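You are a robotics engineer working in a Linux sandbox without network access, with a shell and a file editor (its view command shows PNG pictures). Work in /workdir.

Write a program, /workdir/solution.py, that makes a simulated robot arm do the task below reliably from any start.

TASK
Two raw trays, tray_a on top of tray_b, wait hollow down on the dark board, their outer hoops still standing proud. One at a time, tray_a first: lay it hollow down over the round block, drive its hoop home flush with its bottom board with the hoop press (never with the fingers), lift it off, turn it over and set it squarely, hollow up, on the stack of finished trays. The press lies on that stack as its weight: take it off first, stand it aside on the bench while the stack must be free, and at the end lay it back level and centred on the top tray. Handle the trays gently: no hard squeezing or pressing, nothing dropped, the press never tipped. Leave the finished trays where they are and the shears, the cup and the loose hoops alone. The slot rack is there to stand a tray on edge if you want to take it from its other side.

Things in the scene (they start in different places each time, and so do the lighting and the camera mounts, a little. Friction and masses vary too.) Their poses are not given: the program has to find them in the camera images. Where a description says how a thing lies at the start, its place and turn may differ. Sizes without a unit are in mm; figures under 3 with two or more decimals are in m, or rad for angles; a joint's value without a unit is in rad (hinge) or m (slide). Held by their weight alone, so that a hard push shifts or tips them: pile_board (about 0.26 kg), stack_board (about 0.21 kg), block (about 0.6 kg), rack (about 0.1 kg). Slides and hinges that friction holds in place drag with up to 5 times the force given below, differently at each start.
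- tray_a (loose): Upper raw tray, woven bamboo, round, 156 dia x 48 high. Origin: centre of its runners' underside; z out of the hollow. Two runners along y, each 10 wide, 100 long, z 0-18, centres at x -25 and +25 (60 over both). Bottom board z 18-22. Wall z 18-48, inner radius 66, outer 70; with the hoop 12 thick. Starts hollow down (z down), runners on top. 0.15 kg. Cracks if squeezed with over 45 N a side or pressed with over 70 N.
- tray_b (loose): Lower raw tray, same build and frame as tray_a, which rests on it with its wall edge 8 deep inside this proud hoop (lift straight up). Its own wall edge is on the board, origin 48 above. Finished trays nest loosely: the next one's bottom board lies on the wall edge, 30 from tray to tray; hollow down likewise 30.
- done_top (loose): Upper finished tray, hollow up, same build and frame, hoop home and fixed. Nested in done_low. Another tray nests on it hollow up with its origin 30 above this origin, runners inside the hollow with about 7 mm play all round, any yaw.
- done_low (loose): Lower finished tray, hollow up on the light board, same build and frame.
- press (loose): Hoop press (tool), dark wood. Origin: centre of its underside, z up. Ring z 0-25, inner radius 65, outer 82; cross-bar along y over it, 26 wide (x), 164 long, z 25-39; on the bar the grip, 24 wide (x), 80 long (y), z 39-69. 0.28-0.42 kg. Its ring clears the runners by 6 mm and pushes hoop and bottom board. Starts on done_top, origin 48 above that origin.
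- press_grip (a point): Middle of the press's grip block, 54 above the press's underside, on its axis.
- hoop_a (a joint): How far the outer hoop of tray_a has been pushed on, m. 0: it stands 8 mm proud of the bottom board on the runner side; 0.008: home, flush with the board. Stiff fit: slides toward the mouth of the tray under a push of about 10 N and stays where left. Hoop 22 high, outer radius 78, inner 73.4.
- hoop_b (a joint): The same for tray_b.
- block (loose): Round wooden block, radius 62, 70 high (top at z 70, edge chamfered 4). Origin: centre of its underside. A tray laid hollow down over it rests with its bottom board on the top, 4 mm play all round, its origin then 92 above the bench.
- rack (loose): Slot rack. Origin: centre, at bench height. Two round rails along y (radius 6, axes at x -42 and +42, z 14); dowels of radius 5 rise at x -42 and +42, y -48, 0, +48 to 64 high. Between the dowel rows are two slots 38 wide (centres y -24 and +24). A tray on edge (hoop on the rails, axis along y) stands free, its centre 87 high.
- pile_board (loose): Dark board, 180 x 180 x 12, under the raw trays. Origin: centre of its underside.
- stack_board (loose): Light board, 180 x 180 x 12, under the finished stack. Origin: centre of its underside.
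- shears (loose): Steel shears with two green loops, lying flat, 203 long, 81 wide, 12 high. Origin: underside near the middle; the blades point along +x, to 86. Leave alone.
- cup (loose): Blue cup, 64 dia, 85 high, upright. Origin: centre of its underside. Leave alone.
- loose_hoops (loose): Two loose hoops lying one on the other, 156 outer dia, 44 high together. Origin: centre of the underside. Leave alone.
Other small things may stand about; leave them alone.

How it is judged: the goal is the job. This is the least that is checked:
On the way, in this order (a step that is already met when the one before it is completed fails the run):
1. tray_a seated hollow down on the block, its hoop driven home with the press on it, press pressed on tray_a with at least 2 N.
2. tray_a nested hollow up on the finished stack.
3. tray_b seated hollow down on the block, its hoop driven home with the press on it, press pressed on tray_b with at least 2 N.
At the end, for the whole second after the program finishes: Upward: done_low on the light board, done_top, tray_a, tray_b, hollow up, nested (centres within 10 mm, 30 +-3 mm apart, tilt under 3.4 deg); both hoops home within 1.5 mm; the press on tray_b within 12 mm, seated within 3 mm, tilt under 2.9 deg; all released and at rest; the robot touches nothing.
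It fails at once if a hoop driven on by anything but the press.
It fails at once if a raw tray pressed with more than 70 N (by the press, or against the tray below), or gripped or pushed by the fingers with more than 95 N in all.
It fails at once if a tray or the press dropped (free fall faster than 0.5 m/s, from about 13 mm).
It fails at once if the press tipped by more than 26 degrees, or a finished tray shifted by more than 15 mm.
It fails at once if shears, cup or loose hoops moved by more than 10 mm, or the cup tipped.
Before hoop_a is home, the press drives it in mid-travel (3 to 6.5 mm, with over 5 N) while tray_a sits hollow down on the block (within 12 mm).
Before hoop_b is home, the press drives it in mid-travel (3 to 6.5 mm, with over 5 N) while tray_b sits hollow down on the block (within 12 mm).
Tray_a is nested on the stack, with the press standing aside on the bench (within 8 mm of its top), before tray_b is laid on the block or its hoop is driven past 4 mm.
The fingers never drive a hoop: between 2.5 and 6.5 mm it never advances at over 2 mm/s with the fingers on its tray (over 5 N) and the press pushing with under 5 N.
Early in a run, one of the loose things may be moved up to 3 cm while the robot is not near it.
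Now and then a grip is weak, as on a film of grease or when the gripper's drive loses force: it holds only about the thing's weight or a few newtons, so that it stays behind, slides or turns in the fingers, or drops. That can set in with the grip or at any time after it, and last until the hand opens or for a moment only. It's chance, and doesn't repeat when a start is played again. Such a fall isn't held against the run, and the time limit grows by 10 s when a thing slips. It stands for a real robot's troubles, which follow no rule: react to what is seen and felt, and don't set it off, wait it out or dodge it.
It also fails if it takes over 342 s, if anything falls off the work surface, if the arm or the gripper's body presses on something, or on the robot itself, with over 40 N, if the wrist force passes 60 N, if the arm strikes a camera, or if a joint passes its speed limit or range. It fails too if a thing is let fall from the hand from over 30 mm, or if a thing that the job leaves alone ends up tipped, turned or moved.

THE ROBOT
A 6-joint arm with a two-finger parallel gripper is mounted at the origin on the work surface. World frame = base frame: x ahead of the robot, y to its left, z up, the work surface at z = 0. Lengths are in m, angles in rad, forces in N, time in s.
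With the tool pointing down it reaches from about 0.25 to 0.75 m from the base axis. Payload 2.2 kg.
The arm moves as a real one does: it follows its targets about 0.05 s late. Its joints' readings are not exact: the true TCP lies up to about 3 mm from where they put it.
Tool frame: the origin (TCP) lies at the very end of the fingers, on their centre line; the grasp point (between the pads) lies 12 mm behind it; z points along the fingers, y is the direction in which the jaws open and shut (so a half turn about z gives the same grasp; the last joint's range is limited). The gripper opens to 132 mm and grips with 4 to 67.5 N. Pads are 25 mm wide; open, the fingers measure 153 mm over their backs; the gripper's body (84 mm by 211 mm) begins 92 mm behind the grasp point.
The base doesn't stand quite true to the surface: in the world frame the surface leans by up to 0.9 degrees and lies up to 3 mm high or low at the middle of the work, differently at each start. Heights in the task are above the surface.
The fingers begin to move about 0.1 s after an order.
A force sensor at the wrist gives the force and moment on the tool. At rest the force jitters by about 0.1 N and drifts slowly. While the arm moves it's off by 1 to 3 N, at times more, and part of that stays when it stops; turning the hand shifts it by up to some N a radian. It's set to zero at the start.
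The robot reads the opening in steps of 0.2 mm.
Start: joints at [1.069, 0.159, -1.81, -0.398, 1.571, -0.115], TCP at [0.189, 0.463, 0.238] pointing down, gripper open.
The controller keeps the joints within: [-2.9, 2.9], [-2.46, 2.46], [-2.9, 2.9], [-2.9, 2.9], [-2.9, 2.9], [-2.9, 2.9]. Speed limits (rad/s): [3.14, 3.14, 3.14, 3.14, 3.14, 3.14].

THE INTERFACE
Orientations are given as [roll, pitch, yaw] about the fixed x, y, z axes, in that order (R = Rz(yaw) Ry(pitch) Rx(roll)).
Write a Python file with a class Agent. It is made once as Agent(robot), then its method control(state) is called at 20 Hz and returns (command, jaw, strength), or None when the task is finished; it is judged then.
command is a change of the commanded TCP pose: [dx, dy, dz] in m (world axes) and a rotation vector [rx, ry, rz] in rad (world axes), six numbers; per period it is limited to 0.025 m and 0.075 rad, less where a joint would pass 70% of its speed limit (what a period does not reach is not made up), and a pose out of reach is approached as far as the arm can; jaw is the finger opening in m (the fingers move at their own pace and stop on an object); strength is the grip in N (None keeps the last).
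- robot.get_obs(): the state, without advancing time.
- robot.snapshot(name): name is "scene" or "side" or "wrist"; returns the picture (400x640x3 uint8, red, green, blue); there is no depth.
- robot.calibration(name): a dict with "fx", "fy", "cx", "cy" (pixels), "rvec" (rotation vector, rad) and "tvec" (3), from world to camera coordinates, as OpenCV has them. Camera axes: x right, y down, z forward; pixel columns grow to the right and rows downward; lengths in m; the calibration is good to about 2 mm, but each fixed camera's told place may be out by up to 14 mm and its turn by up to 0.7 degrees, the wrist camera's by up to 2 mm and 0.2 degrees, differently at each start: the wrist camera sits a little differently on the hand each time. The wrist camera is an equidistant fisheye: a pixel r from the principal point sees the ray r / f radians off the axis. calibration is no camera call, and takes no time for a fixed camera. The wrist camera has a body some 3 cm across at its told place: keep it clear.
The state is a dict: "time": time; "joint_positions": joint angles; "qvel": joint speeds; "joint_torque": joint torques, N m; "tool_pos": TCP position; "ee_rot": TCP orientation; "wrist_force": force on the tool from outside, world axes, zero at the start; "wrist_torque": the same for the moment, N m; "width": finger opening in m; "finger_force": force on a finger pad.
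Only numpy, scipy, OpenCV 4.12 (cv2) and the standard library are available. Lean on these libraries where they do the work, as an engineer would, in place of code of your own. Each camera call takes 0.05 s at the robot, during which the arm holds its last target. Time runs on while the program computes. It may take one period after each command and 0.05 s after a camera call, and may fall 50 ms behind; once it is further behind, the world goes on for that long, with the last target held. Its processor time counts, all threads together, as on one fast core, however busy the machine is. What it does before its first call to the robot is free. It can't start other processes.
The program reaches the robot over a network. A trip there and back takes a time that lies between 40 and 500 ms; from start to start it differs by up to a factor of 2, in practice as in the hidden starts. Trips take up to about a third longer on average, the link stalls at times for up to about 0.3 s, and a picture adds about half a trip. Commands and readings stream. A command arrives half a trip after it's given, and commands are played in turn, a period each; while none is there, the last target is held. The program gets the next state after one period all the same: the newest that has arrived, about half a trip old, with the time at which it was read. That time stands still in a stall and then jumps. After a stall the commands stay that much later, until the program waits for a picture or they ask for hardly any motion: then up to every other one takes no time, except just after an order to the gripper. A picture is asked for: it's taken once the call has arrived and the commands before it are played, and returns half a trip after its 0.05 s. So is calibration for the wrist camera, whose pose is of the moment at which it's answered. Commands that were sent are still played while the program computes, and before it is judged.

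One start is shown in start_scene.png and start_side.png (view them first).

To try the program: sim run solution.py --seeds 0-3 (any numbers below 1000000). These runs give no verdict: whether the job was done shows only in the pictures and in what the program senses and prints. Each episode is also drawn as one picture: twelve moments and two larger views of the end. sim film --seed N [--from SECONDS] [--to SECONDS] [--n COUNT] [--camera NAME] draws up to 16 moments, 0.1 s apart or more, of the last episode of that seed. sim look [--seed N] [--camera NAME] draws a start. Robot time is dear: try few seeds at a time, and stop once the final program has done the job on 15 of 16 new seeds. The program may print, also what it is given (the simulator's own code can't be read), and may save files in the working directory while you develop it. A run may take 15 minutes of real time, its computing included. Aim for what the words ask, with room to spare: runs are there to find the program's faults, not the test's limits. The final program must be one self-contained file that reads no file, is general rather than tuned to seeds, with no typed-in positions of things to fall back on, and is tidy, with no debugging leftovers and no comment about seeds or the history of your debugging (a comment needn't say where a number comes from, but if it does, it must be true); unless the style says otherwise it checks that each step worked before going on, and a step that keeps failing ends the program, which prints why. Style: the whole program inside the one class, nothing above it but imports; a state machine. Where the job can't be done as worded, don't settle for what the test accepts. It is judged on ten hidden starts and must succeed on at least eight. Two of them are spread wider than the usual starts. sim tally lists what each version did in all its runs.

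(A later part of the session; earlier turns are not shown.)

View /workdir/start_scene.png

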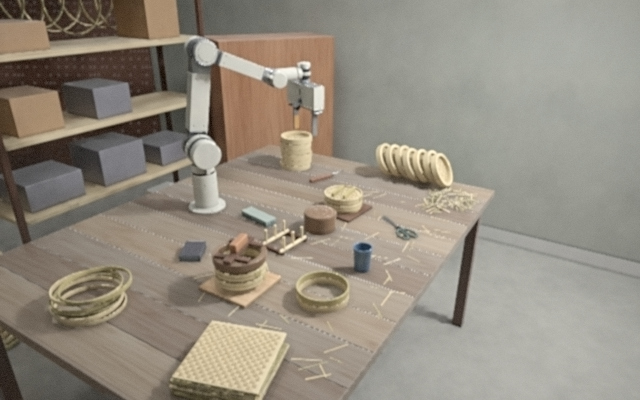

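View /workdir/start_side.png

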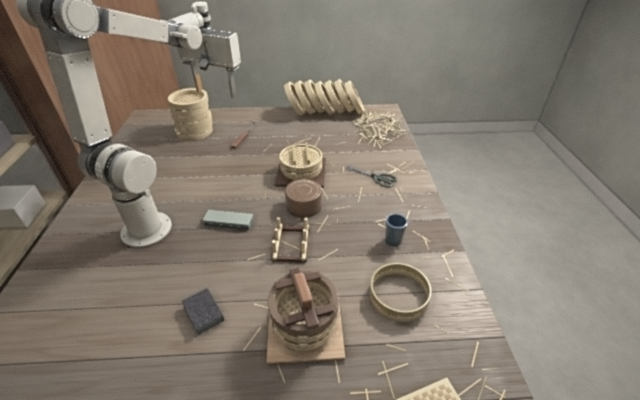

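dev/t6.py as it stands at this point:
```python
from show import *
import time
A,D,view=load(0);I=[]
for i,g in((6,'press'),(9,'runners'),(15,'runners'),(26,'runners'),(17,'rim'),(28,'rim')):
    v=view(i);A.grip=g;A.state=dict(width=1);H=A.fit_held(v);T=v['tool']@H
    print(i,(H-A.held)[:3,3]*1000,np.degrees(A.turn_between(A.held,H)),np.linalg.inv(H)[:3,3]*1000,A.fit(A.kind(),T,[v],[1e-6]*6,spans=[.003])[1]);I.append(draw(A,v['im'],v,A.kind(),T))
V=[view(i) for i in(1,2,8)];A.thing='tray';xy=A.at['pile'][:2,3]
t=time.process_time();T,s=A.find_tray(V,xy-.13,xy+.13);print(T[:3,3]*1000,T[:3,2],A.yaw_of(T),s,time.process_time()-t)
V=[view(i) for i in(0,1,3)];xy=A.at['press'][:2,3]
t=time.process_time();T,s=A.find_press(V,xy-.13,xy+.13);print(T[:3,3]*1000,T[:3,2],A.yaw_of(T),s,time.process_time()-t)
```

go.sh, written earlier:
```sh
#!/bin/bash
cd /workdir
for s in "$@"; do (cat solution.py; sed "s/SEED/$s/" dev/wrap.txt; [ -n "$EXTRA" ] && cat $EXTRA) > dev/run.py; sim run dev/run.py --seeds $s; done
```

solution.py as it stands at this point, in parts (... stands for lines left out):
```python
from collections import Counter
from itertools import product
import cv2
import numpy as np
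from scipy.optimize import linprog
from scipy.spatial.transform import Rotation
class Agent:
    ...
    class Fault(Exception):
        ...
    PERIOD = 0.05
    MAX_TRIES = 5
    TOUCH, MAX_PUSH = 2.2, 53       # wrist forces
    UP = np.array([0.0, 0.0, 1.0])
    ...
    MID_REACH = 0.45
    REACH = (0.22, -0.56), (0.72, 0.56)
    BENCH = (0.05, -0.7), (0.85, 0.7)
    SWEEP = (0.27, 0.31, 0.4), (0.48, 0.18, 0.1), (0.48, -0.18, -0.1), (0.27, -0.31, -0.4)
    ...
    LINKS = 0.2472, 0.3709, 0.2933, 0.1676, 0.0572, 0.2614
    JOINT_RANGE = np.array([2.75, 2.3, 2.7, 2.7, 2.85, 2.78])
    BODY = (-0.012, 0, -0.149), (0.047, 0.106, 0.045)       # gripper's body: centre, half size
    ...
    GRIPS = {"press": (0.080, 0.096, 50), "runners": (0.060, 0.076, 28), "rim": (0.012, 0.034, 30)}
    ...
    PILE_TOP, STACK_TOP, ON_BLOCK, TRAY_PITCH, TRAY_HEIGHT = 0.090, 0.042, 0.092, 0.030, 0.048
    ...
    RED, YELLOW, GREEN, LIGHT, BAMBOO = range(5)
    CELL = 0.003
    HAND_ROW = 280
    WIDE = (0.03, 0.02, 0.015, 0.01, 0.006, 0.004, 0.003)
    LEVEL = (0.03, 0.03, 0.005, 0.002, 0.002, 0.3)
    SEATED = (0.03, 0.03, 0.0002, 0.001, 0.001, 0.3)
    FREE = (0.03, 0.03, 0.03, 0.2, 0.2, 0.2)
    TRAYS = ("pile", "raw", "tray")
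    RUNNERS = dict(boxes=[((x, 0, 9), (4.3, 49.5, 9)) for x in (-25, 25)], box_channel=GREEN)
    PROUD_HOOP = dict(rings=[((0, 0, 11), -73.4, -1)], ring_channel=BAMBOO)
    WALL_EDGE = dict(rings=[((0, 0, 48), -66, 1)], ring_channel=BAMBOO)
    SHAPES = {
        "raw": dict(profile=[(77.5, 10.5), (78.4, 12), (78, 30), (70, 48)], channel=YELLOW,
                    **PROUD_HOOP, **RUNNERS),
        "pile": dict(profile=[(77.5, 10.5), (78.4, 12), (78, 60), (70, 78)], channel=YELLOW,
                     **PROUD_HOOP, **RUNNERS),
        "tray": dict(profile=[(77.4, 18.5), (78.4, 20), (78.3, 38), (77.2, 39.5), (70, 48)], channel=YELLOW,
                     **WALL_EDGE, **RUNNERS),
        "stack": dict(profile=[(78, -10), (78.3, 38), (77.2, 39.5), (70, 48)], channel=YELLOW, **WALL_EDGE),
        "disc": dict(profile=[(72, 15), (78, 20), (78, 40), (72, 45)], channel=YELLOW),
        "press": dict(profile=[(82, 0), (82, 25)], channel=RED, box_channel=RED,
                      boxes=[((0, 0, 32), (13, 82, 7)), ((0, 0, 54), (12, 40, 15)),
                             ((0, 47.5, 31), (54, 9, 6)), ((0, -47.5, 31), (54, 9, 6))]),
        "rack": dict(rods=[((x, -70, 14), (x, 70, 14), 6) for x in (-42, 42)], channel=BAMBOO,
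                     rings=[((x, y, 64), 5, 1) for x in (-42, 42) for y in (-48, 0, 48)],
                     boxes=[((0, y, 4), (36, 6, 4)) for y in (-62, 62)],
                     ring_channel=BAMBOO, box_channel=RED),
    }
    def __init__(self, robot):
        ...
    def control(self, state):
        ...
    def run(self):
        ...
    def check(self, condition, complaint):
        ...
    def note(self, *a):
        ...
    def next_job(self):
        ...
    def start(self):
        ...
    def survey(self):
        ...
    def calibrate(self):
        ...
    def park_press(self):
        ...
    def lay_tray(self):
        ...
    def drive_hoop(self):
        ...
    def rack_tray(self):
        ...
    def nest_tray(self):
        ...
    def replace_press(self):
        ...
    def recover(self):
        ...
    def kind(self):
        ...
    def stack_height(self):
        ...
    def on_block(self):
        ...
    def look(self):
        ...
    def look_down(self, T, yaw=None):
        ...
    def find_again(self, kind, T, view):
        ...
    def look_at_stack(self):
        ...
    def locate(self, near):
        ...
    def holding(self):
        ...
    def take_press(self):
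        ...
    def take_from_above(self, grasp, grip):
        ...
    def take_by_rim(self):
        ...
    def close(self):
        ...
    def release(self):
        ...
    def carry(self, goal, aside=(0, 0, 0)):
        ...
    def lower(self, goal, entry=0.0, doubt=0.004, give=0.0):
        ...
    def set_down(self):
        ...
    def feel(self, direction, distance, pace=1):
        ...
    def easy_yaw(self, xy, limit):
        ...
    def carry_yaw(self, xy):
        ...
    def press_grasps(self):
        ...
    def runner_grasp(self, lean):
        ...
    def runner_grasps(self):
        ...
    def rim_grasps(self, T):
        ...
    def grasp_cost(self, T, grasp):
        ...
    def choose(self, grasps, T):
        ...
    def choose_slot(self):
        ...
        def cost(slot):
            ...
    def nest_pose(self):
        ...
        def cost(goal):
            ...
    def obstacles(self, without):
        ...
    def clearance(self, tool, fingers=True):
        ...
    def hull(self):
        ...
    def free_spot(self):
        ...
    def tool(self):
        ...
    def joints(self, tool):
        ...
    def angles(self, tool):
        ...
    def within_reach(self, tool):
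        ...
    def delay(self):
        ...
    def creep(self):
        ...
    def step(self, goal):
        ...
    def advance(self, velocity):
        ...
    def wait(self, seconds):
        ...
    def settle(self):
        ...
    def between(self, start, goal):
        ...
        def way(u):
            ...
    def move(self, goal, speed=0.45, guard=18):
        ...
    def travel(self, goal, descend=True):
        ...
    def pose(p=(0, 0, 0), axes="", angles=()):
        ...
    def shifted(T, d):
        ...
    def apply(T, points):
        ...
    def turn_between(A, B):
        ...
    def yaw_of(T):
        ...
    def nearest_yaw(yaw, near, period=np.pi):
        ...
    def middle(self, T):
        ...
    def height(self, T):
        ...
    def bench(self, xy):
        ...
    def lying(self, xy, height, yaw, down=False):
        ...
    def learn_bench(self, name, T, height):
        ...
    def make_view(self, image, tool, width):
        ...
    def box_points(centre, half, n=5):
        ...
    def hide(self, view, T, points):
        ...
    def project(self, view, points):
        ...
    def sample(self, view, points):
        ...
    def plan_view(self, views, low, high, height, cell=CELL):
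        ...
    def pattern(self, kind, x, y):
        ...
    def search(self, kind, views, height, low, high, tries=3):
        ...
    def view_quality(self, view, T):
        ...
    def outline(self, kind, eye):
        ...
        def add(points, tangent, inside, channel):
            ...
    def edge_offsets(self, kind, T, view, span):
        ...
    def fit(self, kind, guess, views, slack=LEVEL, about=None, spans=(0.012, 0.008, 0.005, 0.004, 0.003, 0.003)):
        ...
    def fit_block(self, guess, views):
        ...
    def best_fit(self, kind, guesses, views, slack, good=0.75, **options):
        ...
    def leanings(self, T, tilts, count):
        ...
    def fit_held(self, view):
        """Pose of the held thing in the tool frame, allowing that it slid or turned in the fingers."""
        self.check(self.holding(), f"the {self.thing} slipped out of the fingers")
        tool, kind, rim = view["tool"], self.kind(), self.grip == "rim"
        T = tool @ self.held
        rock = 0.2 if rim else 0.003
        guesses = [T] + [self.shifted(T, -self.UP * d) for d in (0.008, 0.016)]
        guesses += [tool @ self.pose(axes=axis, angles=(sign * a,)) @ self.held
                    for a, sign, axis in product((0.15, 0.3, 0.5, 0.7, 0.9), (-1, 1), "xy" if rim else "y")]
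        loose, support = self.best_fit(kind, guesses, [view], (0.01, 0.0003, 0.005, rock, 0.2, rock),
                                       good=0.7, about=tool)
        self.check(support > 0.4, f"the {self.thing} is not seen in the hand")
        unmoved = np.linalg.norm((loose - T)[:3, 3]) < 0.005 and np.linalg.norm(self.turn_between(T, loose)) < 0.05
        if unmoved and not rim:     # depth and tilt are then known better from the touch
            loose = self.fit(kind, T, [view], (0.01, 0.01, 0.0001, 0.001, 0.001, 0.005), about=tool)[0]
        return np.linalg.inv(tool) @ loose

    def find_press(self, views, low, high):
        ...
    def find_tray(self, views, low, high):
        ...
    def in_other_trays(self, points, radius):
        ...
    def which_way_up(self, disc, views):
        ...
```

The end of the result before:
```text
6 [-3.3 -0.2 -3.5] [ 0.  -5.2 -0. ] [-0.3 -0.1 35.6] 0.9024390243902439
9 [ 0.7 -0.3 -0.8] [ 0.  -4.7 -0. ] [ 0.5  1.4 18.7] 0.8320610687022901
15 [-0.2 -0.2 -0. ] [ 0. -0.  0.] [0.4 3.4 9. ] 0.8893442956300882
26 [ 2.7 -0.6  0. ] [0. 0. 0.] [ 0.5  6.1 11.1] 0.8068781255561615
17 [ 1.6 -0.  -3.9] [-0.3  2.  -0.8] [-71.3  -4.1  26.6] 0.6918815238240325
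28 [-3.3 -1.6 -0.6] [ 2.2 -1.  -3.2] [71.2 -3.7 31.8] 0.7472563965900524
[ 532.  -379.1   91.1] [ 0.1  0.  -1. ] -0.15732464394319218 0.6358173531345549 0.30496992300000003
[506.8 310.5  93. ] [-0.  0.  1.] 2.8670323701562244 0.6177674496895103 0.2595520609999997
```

```bash
cd /workdir; cat > dev/ed.py <<'E'
class Ed:
    def __enter__(s): s.s=open('/workdir/solution.py').read(); return s
    def __call__(s,a,b):
        assert s.s.count(a)==1,(s.s.count(a),a)
        s.s=s.s.replace(a,b)
    def cut(s,a,b,new):
        i=s.s.index(a);j=s.s.index(b,i);s.s=s.s[:i]+new+s.s[j:]
    def __exit__(s,t,*a):
        if t is None: open('/workdir/solution.py','w').write(s.s)
E
cd dev; python3 - <<'E'
from ed import Ed
with Ed() as r:
    r("        rock = 0.2 if rim else 0.003\n","        slack = (0.01, 0.0003, 0.005, 0.2, 0.2, 0.2) if rim else (0.01, 0.003, 0.005, 0.003, 0.012, 0.003)\n")
    r('''(0.01, 0.0003, 0.005, rock, 0.2, rock),
                                       good=0.7, about=tool)''','slack, good=0.68, about=tool)')
E
cd ..; python3 dev/t6.py; time dev/go.sh 1
```

```text
6 [-1.6 -0.8 -0. ] [ 0. -0.  0.] [-1.8  0.5 38.9] 0.7966101694915254
9 [-0.9 -1.  -0. ] [-0. -0.  0.] [-0.2  1.4 18. ] 0.8473282442748091
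15 [-0.2 -0.2 -0. ] [ 0. -0.  0.] [0.4 3.4 9. ] 0.8893442956300882
26 [ 2.7 -0.6  0. ] [0. 0. 0.] [ 0.5  6.1 11.1] 0.8068781255561615
17 [ 1.6 -0.  -3.9] [-0.3  2.  -0.8] [-71.3  -4.1  26.6] 0.6918815238240325
28 [-3.3 -1.6 -0.6] [ 2.2 -1.  -3.2] [71.2 -3.7 31.8] 0.7472563965900524
[ 532.  -379.1   91.1] [ 0.1  0.  -1. ] -0.15732464394319218 0.6358173531345549 0.27463809399999994
[506.8 310.5  93. ] [-0.  0.  1.] 2.8670323701562244 0.6177674496895103 0.22983671100000014
seed 1: ran (8.4 s, 0.53 s of it while the program computed)
  peaks (forces smoothed over 0.04 s; joint_speed as a share of its limit): {'wrist_N': 3.64, 'joint_speed': 0.32}
  printed:
    6.5 spot 0.1301 [ 0.33 -0.45]
    Traceback (most recent call last):
      File "/workdir/dev/run.py", line 1146, in control
        try: c=super().control(st)
               ~~~~~~~~~~~~~~~^^^^
      File "/workdir/dev/run.py", line 95, in control
        command = next(self.machine, None)
      File "/workdir/dev/run.py", line 102, in run
        state = yield from state()
                ^^^^^^^^^^^^^^^^^^
      File "/workdir/dev/run.py", line 168, in calibrate
        yaw = self.angles(T @ self.choose(self.press_grasps(), T))[0]
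                              ~~~~~~~~~~~^^^^^^^^^^^^^^^^^^^^^^^^
      File "/workdir/dev/run.py", line 561, in choose
        grasp = min(grasps, key=lambda g: self.grasp_cost(T, g))
      File "/workdir/dev/run.py", line 561, in <lambda>
        grasp = min(grasps, key=lambda g: self.grasp_cost(T, g))
                                          ~~~~~~~~~~~~~~~^^^^^^
      File "/workdir/dev/run.py", line 554, in grasp_cost
        room = min(self.clearance(tool), self.clearance(tool @ self.pose((0, 0, -self.RUN_UP))))
                                                                                 ^^^^^^^^^^^
    AttributeError: 'Agent' object has no attribute 'RUN_UP'
    
    trip 0.1167 done 0
seed 1 drawn, picture: /workdir/pics/film_12_1.png
1 run

real	0m10.134s
user	0m0.028s
sys	0m0.010s
```

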